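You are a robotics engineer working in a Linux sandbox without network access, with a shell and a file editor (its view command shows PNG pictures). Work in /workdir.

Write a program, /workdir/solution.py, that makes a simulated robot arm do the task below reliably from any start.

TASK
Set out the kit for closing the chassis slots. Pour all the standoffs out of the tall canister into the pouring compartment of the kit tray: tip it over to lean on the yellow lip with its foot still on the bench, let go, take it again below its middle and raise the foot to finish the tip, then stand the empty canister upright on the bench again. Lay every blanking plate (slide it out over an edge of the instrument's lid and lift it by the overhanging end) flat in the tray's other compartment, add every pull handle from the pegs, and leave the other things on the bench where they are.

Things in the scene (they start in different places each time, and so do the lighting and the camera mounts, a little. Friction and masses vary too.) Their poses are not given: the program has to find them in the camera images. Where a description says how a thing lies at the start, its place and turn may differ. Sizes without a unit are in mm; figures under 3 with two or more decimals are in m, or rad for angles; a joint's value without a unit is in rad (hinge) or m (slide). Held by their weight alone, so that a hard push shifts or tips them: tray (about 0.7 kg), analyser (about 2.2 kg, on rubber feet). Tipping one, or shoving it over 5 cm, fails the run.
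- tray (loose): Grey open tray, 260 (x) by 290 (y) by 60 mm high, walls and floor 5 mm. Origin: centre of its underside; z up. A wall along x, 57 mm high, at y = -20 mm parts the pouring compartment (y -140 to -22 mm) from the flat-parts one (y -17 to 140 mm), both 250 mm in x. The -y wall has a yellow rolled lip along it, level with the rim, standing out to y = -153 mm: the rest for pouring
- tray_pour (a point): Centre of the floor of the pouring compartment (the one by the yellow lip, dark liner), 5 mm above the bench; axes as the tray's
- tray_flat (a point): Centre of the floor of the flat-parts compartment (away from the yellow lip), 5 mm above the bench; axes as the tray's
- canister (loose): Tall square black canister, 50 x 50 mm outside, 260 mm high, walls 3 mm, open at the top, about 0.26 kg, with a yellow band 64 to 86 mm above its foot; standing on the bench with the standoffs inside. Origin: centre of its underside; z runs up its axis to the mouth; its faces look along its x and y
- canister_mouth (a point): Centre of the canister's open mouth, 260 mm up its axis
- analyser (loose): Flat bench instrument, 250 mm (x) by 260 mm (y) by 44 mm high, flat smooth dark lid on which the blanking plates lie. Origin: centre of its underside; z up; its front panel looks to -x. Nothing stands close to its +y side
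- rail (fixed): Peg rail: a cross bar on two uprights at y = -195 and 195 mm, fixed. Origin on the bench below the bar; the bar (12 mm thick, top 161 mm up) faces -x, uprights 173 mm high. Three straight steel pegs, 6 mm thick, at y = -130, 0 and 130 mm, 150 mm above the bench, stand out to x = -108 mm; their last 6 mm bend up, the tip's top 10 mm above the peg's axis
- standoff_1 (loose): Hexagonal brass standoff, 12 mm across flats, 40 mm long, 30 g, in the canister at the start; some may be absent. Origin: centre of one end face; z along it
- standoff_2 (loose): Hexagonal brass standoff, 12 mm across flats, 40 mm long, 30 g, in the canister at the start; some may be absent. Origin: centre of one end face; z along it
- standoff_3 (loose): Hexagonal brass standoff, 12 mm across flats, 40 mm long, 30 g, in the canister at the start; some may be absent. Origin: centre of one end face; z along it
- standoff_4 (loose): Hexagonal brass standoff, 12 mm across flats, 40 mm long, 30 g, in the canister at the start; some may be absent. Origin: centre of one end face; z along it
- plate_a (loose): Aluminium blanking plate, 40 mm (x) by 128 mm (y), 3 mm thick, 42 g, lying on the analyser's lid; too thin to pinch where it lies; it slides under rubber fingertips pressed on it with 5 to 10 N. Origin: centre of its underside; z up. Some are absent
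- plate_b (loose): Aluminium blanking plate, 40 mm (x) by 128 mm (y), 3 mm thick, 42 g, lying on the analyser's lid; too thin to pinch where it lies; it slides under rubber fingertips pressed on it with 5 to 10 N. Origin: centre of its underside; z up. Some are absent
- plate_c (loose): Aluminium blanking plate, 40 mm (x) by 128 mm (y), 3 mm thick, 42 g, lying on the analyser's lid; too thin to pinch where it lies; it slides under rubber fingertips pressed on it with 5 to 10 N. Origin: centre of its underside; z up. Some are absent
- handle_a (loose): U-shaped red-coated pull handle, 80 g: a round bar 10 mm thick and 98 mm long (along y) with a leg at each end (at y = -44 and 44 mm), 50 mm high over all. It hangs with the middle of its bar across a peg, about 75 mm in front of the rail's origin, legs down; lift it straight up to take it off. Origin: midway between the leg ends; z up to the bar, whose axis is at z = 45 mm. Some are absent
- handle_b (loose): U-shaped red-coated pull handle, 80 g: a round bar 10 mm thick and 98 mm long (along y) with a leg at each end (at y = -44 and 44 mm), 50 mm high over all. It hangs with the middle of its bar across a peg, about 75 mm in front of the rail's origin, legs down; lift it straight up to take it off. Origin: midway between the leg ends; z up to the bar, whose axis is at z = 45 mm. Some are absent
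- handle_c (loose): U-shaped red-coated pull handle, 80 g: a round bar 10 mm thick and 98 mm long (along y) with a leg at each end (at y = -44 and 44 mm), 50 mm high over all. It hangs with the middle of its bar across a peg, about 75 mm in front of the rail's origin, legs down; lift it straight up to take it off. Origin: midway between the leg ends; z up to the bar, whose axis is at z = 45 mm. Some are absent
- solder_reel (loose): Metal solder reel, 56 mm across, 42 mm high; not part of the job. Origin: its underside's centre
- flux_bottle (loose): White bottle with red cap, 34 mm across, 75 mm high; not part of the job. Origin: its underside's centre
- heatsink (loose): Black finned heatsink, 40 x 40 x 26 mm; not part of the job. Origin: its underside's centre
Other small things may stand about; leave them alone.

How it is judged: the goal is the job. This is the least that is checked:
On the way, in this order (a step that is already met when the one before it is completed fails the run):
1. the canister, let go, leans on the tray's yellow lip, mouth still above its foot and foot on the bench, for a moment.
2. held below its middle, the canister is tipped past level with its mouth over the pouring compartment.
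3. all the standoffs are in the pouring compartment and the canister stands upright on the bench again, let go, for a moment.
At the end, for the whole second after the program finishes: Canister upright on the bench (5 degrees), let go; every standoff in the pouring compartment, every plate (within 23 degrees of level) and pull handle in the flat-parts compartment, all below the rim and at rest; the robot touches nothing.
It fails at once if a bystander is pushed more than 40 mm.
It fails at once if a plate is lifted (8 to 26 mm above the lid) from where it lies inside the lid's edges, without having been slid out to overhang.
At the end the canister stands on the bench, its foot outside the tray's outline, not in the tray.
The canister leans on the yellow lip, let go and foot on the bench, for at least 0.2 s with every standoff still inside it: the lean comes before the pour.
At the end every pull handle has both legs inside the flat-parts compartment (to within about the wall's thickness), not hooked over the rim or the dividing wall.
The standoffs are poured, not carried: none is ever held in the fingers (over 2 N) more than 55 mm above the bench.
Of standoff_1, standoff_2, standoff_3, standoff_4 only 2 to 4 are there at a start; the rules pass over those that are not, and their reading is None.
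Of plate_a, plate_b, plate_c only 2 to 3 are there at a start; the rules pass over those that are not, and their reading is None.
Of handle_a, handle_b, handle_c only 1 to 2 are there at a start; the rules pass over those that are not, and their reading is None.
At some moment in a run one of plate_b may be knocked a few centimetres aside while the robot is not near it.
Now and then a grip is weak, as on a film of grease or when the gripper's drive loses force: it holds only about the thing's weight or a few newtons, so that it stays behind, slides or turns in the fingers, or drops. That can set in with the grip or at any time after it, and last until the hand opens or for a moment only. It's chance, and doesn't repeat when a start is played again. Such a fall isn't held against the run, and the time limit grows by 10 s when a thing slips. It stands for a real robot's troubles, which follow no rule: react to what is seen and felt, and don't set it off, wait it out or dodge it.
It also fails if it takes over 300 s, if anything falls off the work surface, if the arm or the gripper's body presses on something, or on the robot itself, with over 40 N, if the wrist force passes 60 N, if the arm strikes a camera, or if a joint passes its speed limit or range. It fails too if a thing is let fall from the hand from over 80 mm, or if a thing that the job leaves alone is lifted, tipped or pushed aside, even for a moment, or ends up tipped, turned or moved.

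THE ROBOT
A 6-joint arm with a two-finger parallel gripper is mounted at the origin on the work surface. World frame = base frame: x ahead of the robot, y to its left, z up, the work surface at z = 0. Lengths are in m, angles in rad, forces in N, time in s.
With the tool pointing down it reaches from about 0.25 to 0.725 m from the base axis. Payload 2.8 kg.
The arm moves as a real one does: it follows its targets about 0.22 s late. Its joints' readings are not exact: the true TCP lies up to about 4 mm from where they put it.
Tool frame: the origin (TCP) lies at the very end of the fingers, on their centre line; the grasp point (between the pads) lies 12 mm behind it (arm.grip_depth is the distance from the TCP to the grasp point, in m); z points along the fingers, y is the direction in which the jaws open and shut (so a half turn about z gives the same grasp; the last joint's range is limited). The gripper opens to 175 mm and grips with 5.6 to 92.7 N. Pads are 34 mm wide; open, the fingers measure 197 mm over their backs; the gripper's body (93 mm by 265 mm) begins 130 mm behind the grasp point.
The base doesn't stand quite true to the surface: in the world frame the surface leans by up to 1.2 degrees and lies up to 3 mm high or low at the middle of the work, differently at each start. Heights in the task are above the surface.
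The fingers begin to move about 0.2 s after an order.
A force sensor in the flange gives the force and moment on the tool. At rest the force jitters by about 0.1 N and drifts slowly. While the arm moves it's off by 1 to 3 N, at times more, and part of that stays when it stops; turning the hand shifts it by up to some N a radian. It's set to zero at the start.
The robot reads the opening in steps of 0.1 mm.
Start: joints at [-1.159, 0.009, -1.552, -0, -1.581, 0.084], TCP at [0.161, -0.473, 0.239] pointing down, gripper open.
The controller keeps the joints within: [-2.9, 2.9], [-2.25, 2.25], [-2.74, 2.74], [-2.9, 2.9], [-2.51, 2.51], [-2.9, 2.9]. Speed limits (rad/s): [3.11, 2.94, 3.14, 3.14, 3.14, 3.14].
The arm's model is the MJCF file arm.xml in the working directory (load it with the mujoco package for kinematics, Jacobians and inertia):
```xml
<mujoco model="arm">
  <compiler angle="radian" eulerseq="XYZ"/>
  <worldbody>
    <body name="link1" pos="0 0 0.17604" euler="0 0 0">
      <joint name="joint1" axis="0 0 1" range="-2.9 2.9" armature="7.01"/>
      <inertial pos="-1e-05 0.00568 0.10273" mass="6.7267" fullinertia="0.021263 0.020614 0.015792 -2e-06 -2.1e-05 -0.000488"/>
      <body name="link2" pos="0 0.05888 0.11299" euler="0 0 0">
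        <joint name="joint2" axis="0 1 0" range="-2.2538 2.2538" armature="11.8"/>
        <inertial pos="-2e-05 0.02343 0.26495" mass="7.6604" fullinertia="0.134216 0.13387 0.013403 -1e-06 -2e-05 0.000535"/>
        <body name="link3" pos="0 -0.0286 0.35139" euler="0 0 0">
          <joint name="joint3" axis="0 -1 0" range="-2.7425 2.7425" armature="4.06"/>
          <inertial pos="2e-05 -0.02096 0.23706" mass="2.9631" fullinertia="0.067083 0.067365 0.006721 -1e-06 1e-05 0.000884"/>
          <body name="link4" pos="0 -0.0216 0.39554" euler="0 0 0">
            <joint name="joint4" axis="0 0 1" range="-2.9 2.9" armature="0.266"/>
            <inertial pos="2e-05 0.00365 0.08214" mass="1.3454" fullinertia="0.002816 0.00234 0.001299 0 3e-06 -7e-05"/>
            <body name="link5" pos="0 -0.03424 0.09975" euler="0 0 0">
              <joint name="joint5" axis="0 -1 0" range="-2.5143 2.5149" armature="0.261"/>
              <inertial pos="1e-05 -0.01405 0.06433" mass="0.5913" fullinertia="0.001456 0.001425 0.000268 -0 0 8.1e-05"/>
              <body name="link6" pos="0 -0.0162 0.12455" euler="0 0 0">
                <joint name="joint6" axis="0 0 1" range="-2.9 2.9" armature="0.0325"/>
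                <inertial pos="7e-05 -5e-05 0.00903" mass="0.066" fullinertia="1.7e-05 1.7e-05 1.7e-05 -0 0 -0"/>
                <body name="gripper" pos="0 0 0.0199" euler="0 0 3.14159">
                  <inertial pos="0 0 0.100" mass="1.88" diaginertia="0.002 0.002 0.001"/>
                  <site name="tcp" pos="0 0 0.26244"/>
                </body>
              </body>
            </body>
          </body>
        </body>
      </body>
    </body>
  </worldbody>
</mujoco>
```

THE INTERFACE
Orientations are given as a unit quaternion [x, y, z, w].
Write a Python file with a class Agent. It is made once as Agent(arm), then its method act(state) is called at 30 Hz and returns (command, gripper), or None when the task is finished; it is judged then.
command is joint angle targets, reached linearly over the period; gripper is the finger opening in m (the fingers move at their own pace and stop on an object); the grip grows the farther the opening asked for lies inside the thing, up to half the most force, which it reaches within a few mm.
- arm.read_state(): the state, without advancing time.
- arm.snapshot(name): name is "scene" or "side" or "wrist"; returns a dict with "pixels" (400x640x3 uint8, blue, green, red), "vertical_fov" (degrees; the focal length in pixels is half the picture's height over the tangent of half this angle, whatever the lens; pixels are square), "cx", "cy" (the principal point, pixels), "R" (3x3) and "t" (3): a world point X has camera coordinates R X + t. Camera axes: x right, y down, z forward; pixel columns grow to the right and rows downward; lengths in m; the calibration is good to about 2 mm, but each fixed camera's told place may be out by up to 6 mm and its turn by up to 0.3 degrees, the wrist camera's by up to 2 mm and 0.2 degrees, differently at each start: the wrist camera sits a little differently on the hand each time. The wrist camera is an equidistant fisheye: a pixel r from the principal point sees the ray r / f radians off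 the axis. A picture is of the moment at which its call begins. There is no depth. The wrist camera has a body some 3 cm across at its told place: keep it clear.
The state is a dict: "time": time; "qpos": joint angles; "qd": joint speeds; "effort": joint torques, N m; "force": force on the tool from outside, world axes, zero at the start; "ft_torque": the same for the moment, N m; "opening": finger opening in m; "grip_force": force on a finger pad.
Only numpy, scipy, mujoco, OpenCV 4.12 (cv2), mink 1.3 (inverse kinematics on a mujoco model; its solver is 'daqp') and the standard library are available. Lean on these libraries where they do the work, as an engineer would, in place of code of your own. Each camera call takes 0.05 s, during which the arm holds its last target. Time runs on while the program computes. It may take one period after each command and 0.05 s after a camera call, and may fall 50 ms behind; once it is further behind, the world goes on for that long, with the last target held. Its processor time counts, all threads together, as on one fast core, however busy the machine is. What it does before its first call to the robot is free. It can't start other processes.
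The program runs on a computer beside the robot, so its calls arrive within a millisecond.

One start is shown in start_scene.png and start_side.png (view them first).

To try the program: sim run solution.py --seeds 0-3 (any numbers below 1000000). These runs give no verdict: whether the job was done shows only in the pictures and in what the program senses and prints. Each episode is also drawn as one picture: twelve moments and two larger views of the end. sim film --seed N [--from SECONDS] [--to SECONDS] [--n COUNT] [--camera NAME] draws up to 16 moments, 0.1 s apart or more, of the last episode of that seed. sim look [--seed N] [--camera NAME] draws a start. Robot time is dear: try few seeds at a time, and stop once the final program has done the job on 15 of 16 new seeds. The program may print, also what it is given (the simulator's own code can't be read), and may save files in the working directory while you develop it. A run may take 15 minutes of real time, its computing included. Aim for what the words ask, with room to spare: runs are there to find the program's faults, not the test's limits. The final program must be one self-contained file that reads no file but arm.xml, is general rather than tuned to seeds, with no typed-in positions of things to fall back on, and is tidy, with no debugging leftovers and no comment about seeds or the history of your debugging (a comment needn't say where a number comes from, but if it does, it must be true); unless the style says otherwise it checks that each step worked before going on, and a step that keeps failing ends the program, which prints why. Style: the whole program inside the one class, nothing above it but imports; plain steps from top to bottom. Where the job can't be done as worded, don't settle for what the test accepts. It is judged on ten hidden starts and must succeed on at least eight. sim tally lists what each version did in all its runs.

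```bash
cd /workdir; ls -la; cat arm.xml | head -5; sim --help; nproc; python -c "import mink, mujoco, cv2; print(mujoco.__version__, cv2.__version__)"
```

View /workdir/start_scene.png

View /workdir/start_side.png

```text
total 784
drwxr-xr-x  3 agent agent   4096 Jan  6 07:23 .
drwxr-xr-x 23 root  root    4096 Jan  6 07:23 ..
-rw-r--r--  1 agent agent   2090 Jan  1  1970 arm.xml
drwxr-xr-x  2 agent agent   4096 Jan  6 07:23 pics
-rw-r--r--  1 agent agent 395630 Jan  1  1970 start_scene.png
-rw-r--r--  1 agent agent 388345 Jan  1  1970 start_side.png
<mujoco model="arm">
  <compiler angle="radian" eulerseq="XYZ"/>
  <worldbody>
    <body name="link1" pos="0 0 0.17604" euler="0 0 0">
      <joint name="joint1" axis="0 0 1" range="-2.9 2.9" armature="7.01"/>
usage: sim [-h] {run,look,film,tally} ...

positional arguments:
  {run,look,film,tally}

options:
  -h, --help            show this help message and exit
4
3.10.0 4.12.0
```

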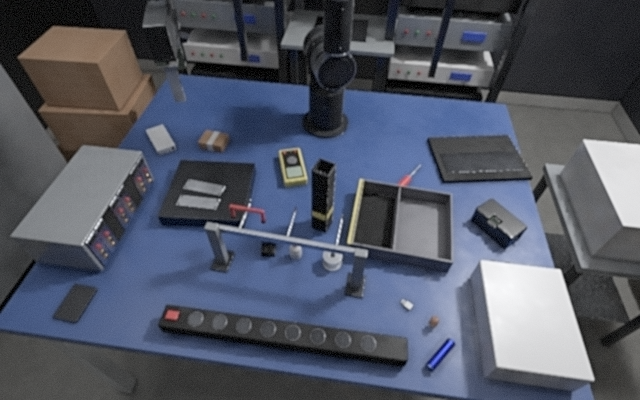

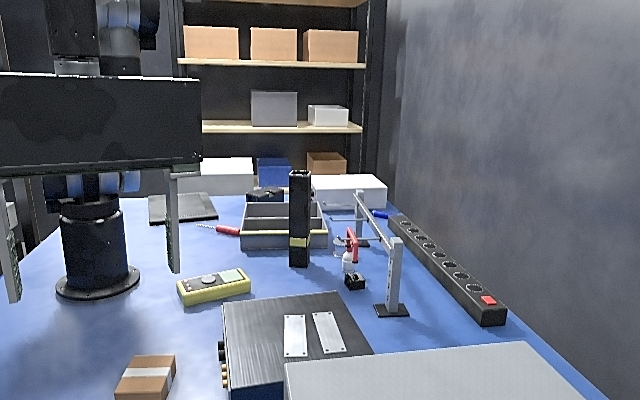

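```bash
cd /workdir; for c in run look film tally; do sim $c --help; done; ls pics; sim look --seed 1; sim look --seed 2 --camera wrist; ls -la pics
```

```text
usage: sim run [-h] [--seeds SEEDS] [--film] program

positional arguments:
  program

options:
  -h, --help     show this help message and exit
  --seeds SEEDS
  --film
usage: sim look [-h] [--seed SEED] [--camera CAMERA]

options:
  -h, --help       show this help message and exit
  --seed SEED
  --camera CAMERA
usage: sim film [-h] [--seed SEED] [--from START] [--to STOP] [--n N]
                [--camera CAMERA]

options:
  -h, --help       show this help message and exit
  --seed SEED
  --from START
  --to STOP
  --n N
  --camera CAMERA
usage: sim tally [-h] [program]

positional arguments:
  program

options:
  -h, --help  show this help message and exit
picture: /workdir/pics/look_1.png
picture: /workdir/pics/look_2.png
total 744
drwxr-xr-x 2 agent agent   4096 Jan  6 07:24 .
drwxr-xr-x 3 agent agent   4096 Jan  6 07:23 ..
-rw-r--r-- 1 agent agent 378585 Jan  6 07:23 look_1.png
-rw-r--r-- 1 agent agent 371254 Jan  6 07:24 look_2.png
```

View /workdir/pics/look_1.png

View /workdir/pics/look_2.png

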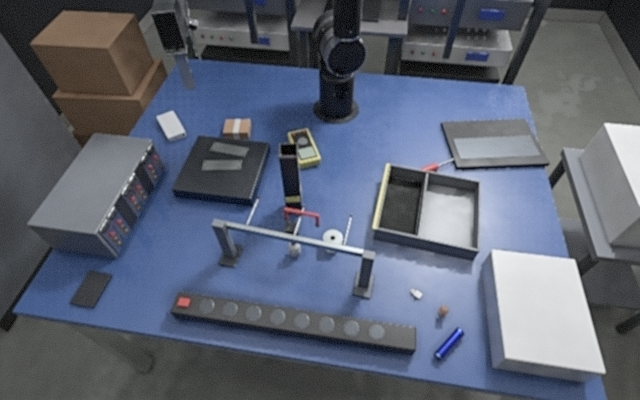

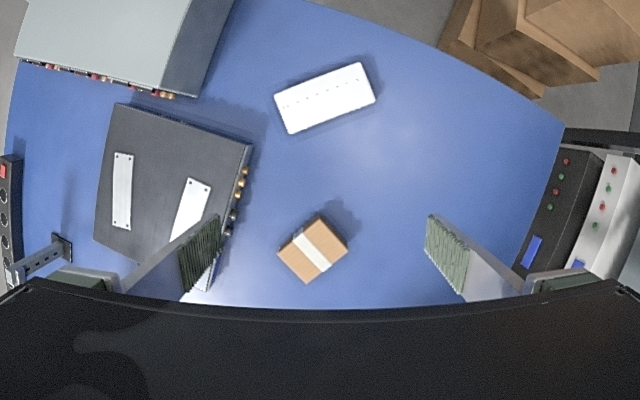

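```bash
cd /workdir; for s in 2 3 4 5 6 7 8 9 10; do sim look --seed $s >/dev/null; done; python -c "
import cv2,numpy as np
im=[cv2.imread(f'pics/look_{s}.png') for s in range(2,11)]
cv2.imwrite('m.png',np.vstack([np.hstack(im[i:i+3]) for i in (0,3,6)]))"
```

View /workdir/m.png

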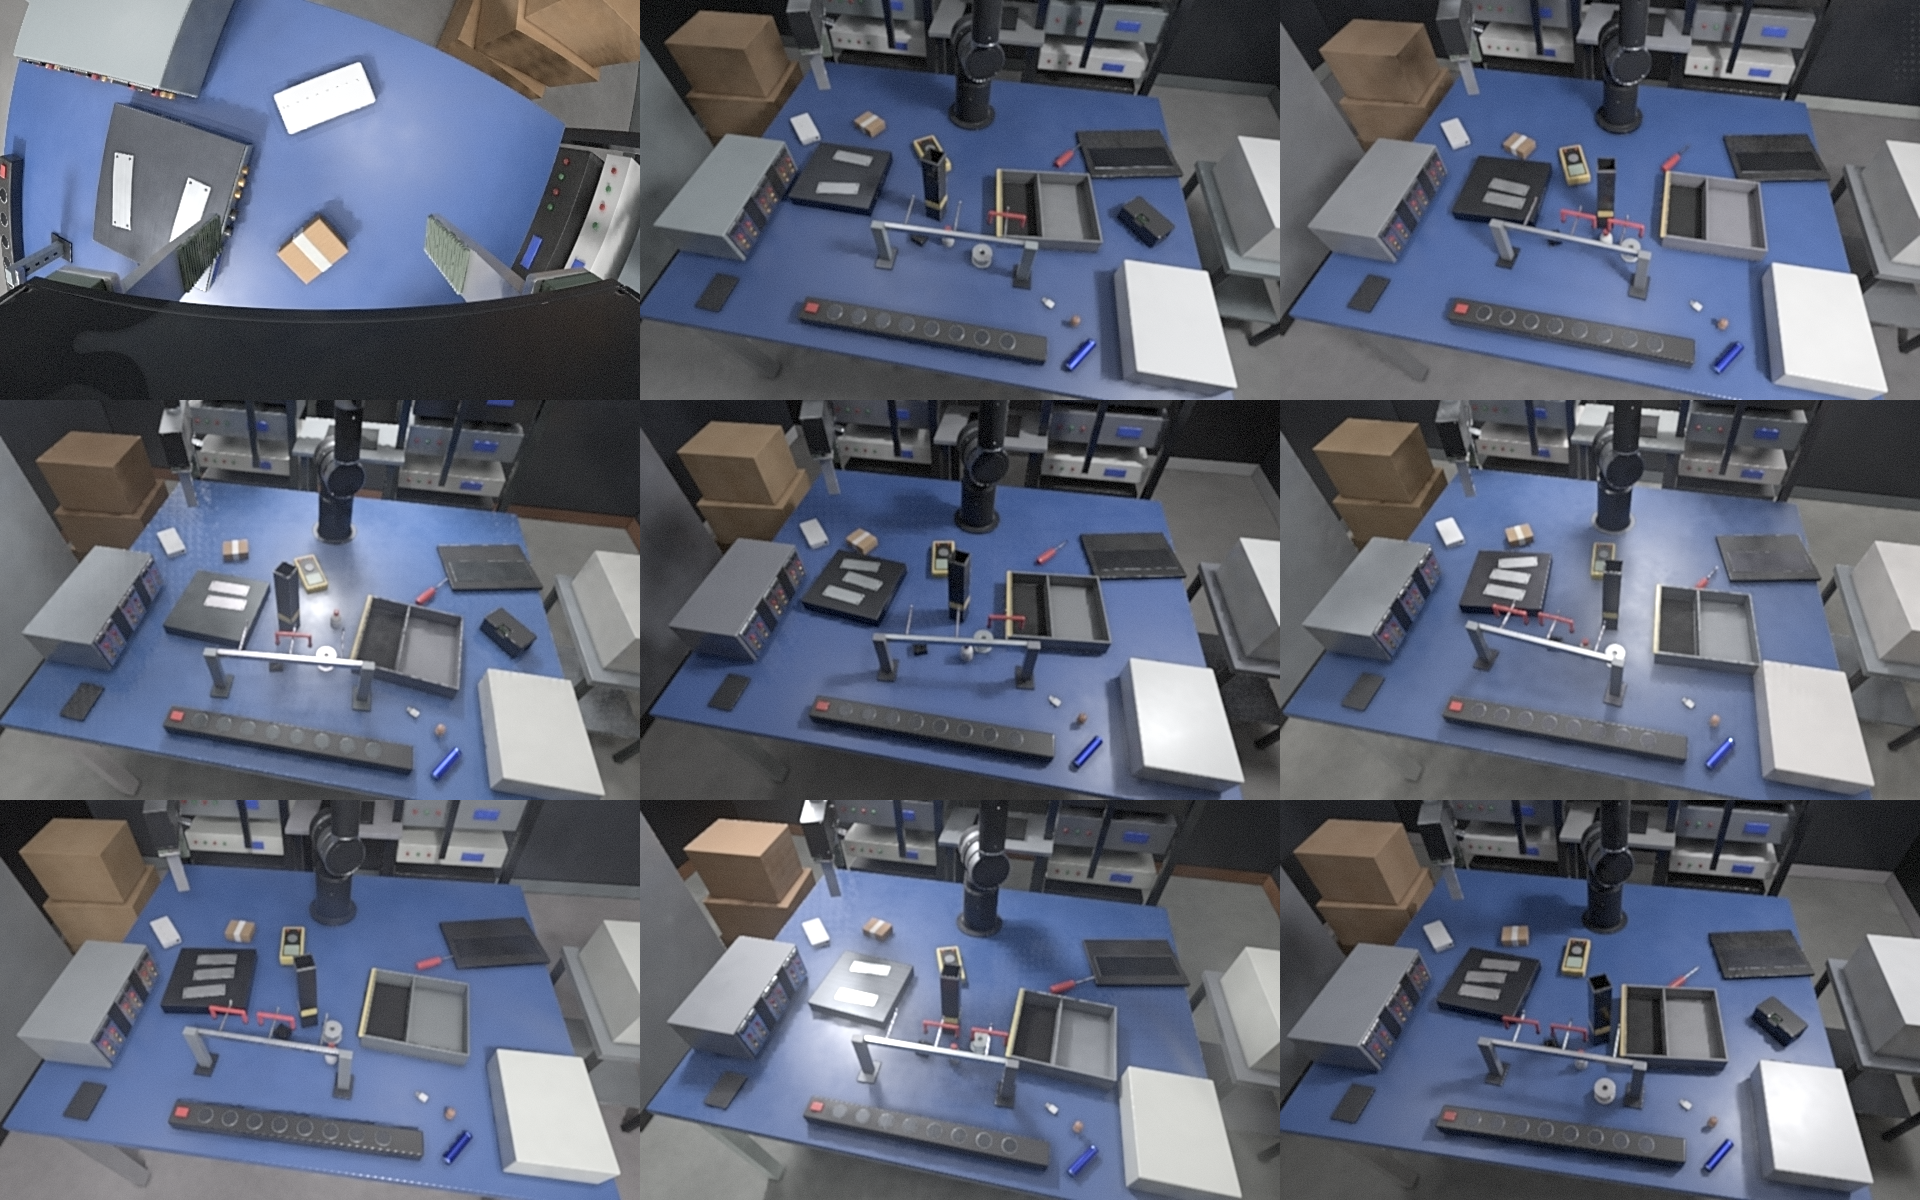

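```bash
mkdir -p /workdir/dev/d0; cd /workdir; cat > dev/probe0.py <<'E'
import numpy as np, mujoco, mink, pickle, time, os
from scipy.spatial.transform import Rotation as Rot
class Agent:
    def __init__(s, arm):
        s.arm=arm; s.m=mujoco.MjModel.from_xml_path('arm.xml'); s.c=mink.Configuration(s.m)
        s.t=mink.FrameTask('tcp','site',1,0.3); s.g=s.run(); s.q=None
    def fk(s,q):
        s.c.update(q); return s.c.get_transform_frame_to_world('tcp','site').as_matrix()
    def ik(s,T,q):
        s.c.update(q); s.t.set_target(mink.SE3.from_matrix(T))
        for i in range(30):
            s.c.integrate_inplace(mink.solve_ik(s.c,[s.t],1,'daqp',1e-3),1)
        return s.c.q.copy()
    def act(s,st):
        s.st=st
        if s.q is None: s.q=np.array(st['qpos'])
        return next(s.g,None)
    def go(s,p,yaw,T=2):
        M=np.eye(4); M[:3,:3]=Rot.from_euler('z',yaw).as_matrix()@np.diag([1,-1,-1]); M[:3,3]=p
        q=s.ik(M,s.q); q0=s.q; n=int(T*30)
        for i in range(1,n+1):
            u=i/n; s.q=q0+(q-q0)*(3*u*u-2*u**3); yield s.q,0.175
        for i in range(20): yield s.q,0.175
        print(p,yaw,np.round(q,2),np.round(s.fk(np.array(s.st['qpos']))[:3,3],4),np.round(s.st['force'],2))
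    def run(s):
        np.set_printoptions(precision=4,suppress=True)
        D=[]
        def snap(n):
            d=s.arm.snapshot(n); d['name']=n; d['T']=s.fk(np.array(s.st['qpos'])); D.append(d); return d
        print(s.st, [a for a in dir(s.arm) if a[0]!='_'])
        for n in('scene','side','wrist'):
            d=snap(n); print(n,d['vertical_fov'],d['cx'],d['cy'],-np.array(d['R']).T@d['t'],'\n',np.array(d['R']), d.keys())
        T=d['T']; print(T); print('cam in tool',T[:3,:3].T@(-np.array(d['R']).T@d['t']-T[:3,3]),'\n',T[:3,:3].T@np.array(d['R']).T)
        y0=np.arctan2(T[1,0],T[0,0]); print(y0)
        yield from s.go([0.3,-0.3,0.33],y0+0.6)
        snap('wrist')
        yield from s.go([0.4,0,0.33],y0+1.3)
        snap('wrist')
        yield from s.go([0.35,0.25,0.33],y0+1.6)
        d=snap('wrist')
        T=d['T']; print('cam in tool',T[:3,:3].T@(-np.array(d['R']).T@d['t']-T[:3,3]),'\n',T[:3,:3].T@np.array(d['R']).T)
        pickle.dump(D,open('dev/d0/a.pkl','wb'))
E
time sim run dev/probe0.py --seeds 0; python -c "
import cv2,numpy as np,pickle
D=pickle.load(open('dev/d0/a.pkl','rb'))
im=[d['pixels'] for d in D[2:]]
cv2.imwrite('m.png',np.vstack([np.hstack(im[i:i+2]) for i in (0,2)]))"
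```

View /workdir/m.png

```text
seed 0: ran (9.6 s)
  peaks (forces smoothed over 0.04 s; joint_speed as a share of its limit): {'wrist_N': 0.79, 'joint_speed': 0.19}
  printed:
    {'time': 0.0, 'qpos': array([-1.1594,  0.0089, -1.5523,  0.0001, -1.5809,  0.0836]), 'qd': array([ 0.0017, -0.0009, -0.0022, -0.0013, -0.003 , -0.    ]), 'effort': array([ -0.1267, -33.2317,  31.4696,  -1.6177,   0.0279,   0.0167]), 'force': array([0., 0., 0.]), 'ft_torque': array([-0.0001, -0.0011,  0.0006]), 'grip_force': 0.0, 'opening': 0.175001} ['MotionError', 'grip_depth', 'read_state', 'snapshot']
    scene 55.054938666989486 318.64342247685516 197.01685734642726 [1.214  0.1038 0.9887] 
     [[-0.1383  0.9902  0.0179]
     [ 0.7649  0.1183 -0.6331]
     [-0.6291 -0.0739 -0.7738]] dict_keys(['pixels', 'vertical_fov', 'cx', 'cy', 'R', 't', 'name', 'T'])
    side 50.05270450362639 320.5054424402658 199.798414383151 [ 0.3447 -1.0518  0.5201] 
     [[ 0.9807 -0.1946 -0.0163]
     [-0.0749 -0.2973 -0.9519]
     [ 0.1804  0.9347 -0.3061]] dict_keys(['pixels', 'vertical_fov', 'cx', 'cy', 'R', 't', 'name', 'T'])
    wrist 65.70646984690485 324.6946228789439 200.87605461604645 [ 0.1869 -0.5525  0.4813] 
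     [[-0.9467 -0.3221  0.0003]
     [-0.3134  0.9213  0.2302]
     [-0.0745  0.2179 -0.9731]] dict_keys(['pixels', 'vertical_fov', 'cx', 'cy', 'R', 't', 'name', 'T'])
    [[ 0.322  -0.9467 -0.0001  0.161 ]
     [-0.9467 -0.322   0.0006 -0.4733]
     [-0.0006 -0.0001 -1.      0.2382]
     [ 0.      0.      0.      1.    ]]
    cam in tool [ 0.0832  0.001  -0.2431] 
     [[ 0.0002 -0.9733 -0.2297]
     [ 1.      0.0001  0.0004]
     [-0.0004 -0.2297  0.9733]]
    -1.2429844230029596
    [0.3, -0.3, 0.33] -0.6429844230029597 [-0.69 -0.18 -1.54  0.   -1.78 -0.04] [ 0.2999 -0.3001  0.3299] [-6.2  -1.11 -0.65]
    [0.4, 0, 0.33] 0.05701557699704041 [ 0.1  -0.25 -1.6  -0.   -1.79  0.05] [ 0.4    -0.0002  0.33  ] [-12.01  -6.39  -0.44]
    [0.35, 0.25, 0.33] 0.35701557699704045 [ 0.72 -0.16 -1.53 -0.   -1.78  0.36] [0.3501 0.2498 0.33  ] [-12.65  -9.18   0.36]
    cam in tool [ 0.0832  0.001  -0.243 ] 
     [[ 0.0002 -0.9733 -0.2297]
     [ 1.      0.0001  0.0004]
     [-0.0004 -0.2297  0.9733]]
seed 0 drawn, picture: /workdir/pics/film_1_0.png
1 run

real	0m28.181s
user	0m0.047s
sys	0m0.004s
```

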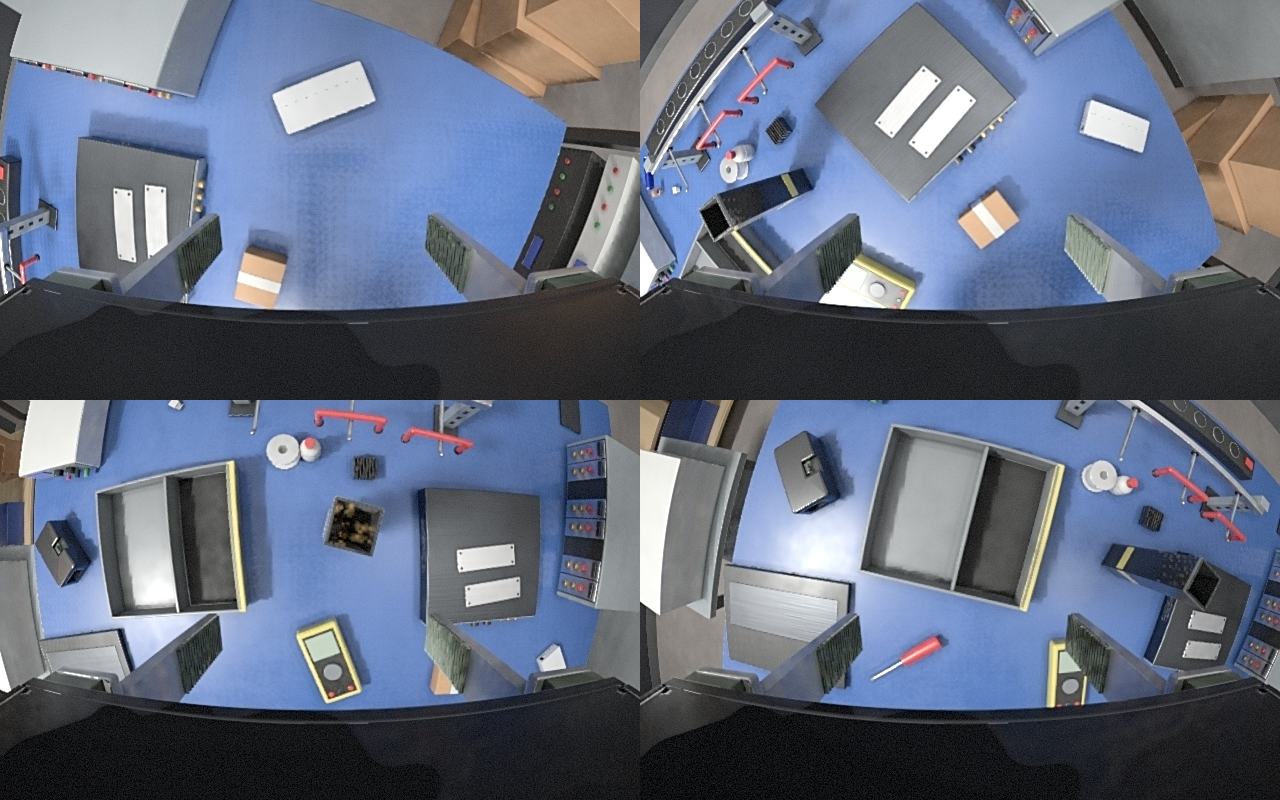

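```bash
mkdir -p /workdir/dev/d1; cd /workdir; python - <<'E'
s=open('dev/probe0.py').read()
i=s.index("        print(s.st,")
s=s[:i]+'''        snap('scene'); snap('side')
        for p in ([0.40,-0.24,0.36],[0.43,0,0.36],[0.40,0.24,0.36]):
            yield from s.go(p,0,1.5)
            snap('wrist')
        snap('side'); snap('scene')
        k='%04d'%(abs(D[0]['t'][0]*1e7)%1e4); print('id',k)
        pickle.dump(D,open('dev/d1/%s.pkl'%k,'wb'))
'''
s=s.replace("print(p,yaw,np.round(q,2),","print(")
open('dev/probe1.py','w').write(s)
E
time sim run dev/probe1.py --seeds 1-12 > dev/p1.log; grep -E "^seed.*ran|id " dev/p1.log | paste - - ; head -12 dev/p1.log
python - <<'E'
import re,os
t=open('dev/p1.log').read()
for s,k in zip(re.findall(r'seed (\d+): ',t),re.findall(r'id (\d+)',t)): os.rename(f'dev/d1/{k}.pkl',f'dev/d1/s{s}.pkl')
import cv2,numpy as np,pickle
im=[pickle.load(open(f'dev/d1/s{s}.pkl','rb'))[3]['pixels'][:320] for s in range(1,13)]
cv2.imwrite('m.png',np.vstack([np.hstack(im[i:i+3]) for i in (0,3,6,9)]))
E
```

View /workdir/m.png

```text
seed 1: ran (8.15 s)	    id 7669
seed 2: ran (8.15 s)	    id 7813
seed 3: ran (8.15 s)	    id 1773
seed 4: ran (8.15 s)	    id 3767
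seed 5: ran (8.15 s)	    id 8509
seed 6: ran (8.15 s)	    id 5503
seed 7: ran (8.15 s)	    id 1325
seed 8: ran (8.15 s)	    id 4897
seed 9: ran (8.15 s)	    id 0366
seed 10: ran (8.15 s)	    id 3909
seed 11: ran (8.15 s)	    id 3510
seed 12: ran (8.15 s)	    id 6783
seed 1: ran (8.15 s)
  peaks (forces smoothed over 0.04 s; joint_speed as a share of its limit): {'wrist_N': 1.51, 'joint_speed': 0.22}
  printed:
    [ 0.3998 -0.2403  0.3599] [2.78 8.01 0.05]
    [ 0.43   -0.0003  0.36  ] [ 2.35  8.26 -0.23]
    [0.4    0.2397 0.36  ] [2.55 8.16 0.08]
    id 7669
seed 2: ran (8.15 s)
  peaks (forces smoothed over 0.04 s; joint_speed as a share of its limit): {'wrist_N': 1.49, 'joint_speed': 0.22}
  printed:
    [ 0.3998 -0.2403  0.3599] [-0.47  2.46  0.11]
    [ 0.43   -0.0003  0.36  ] [-0.04  2.68  0.7 ]

real	1m45.360s
user	0m0.059s
sys	0m0.019s
```

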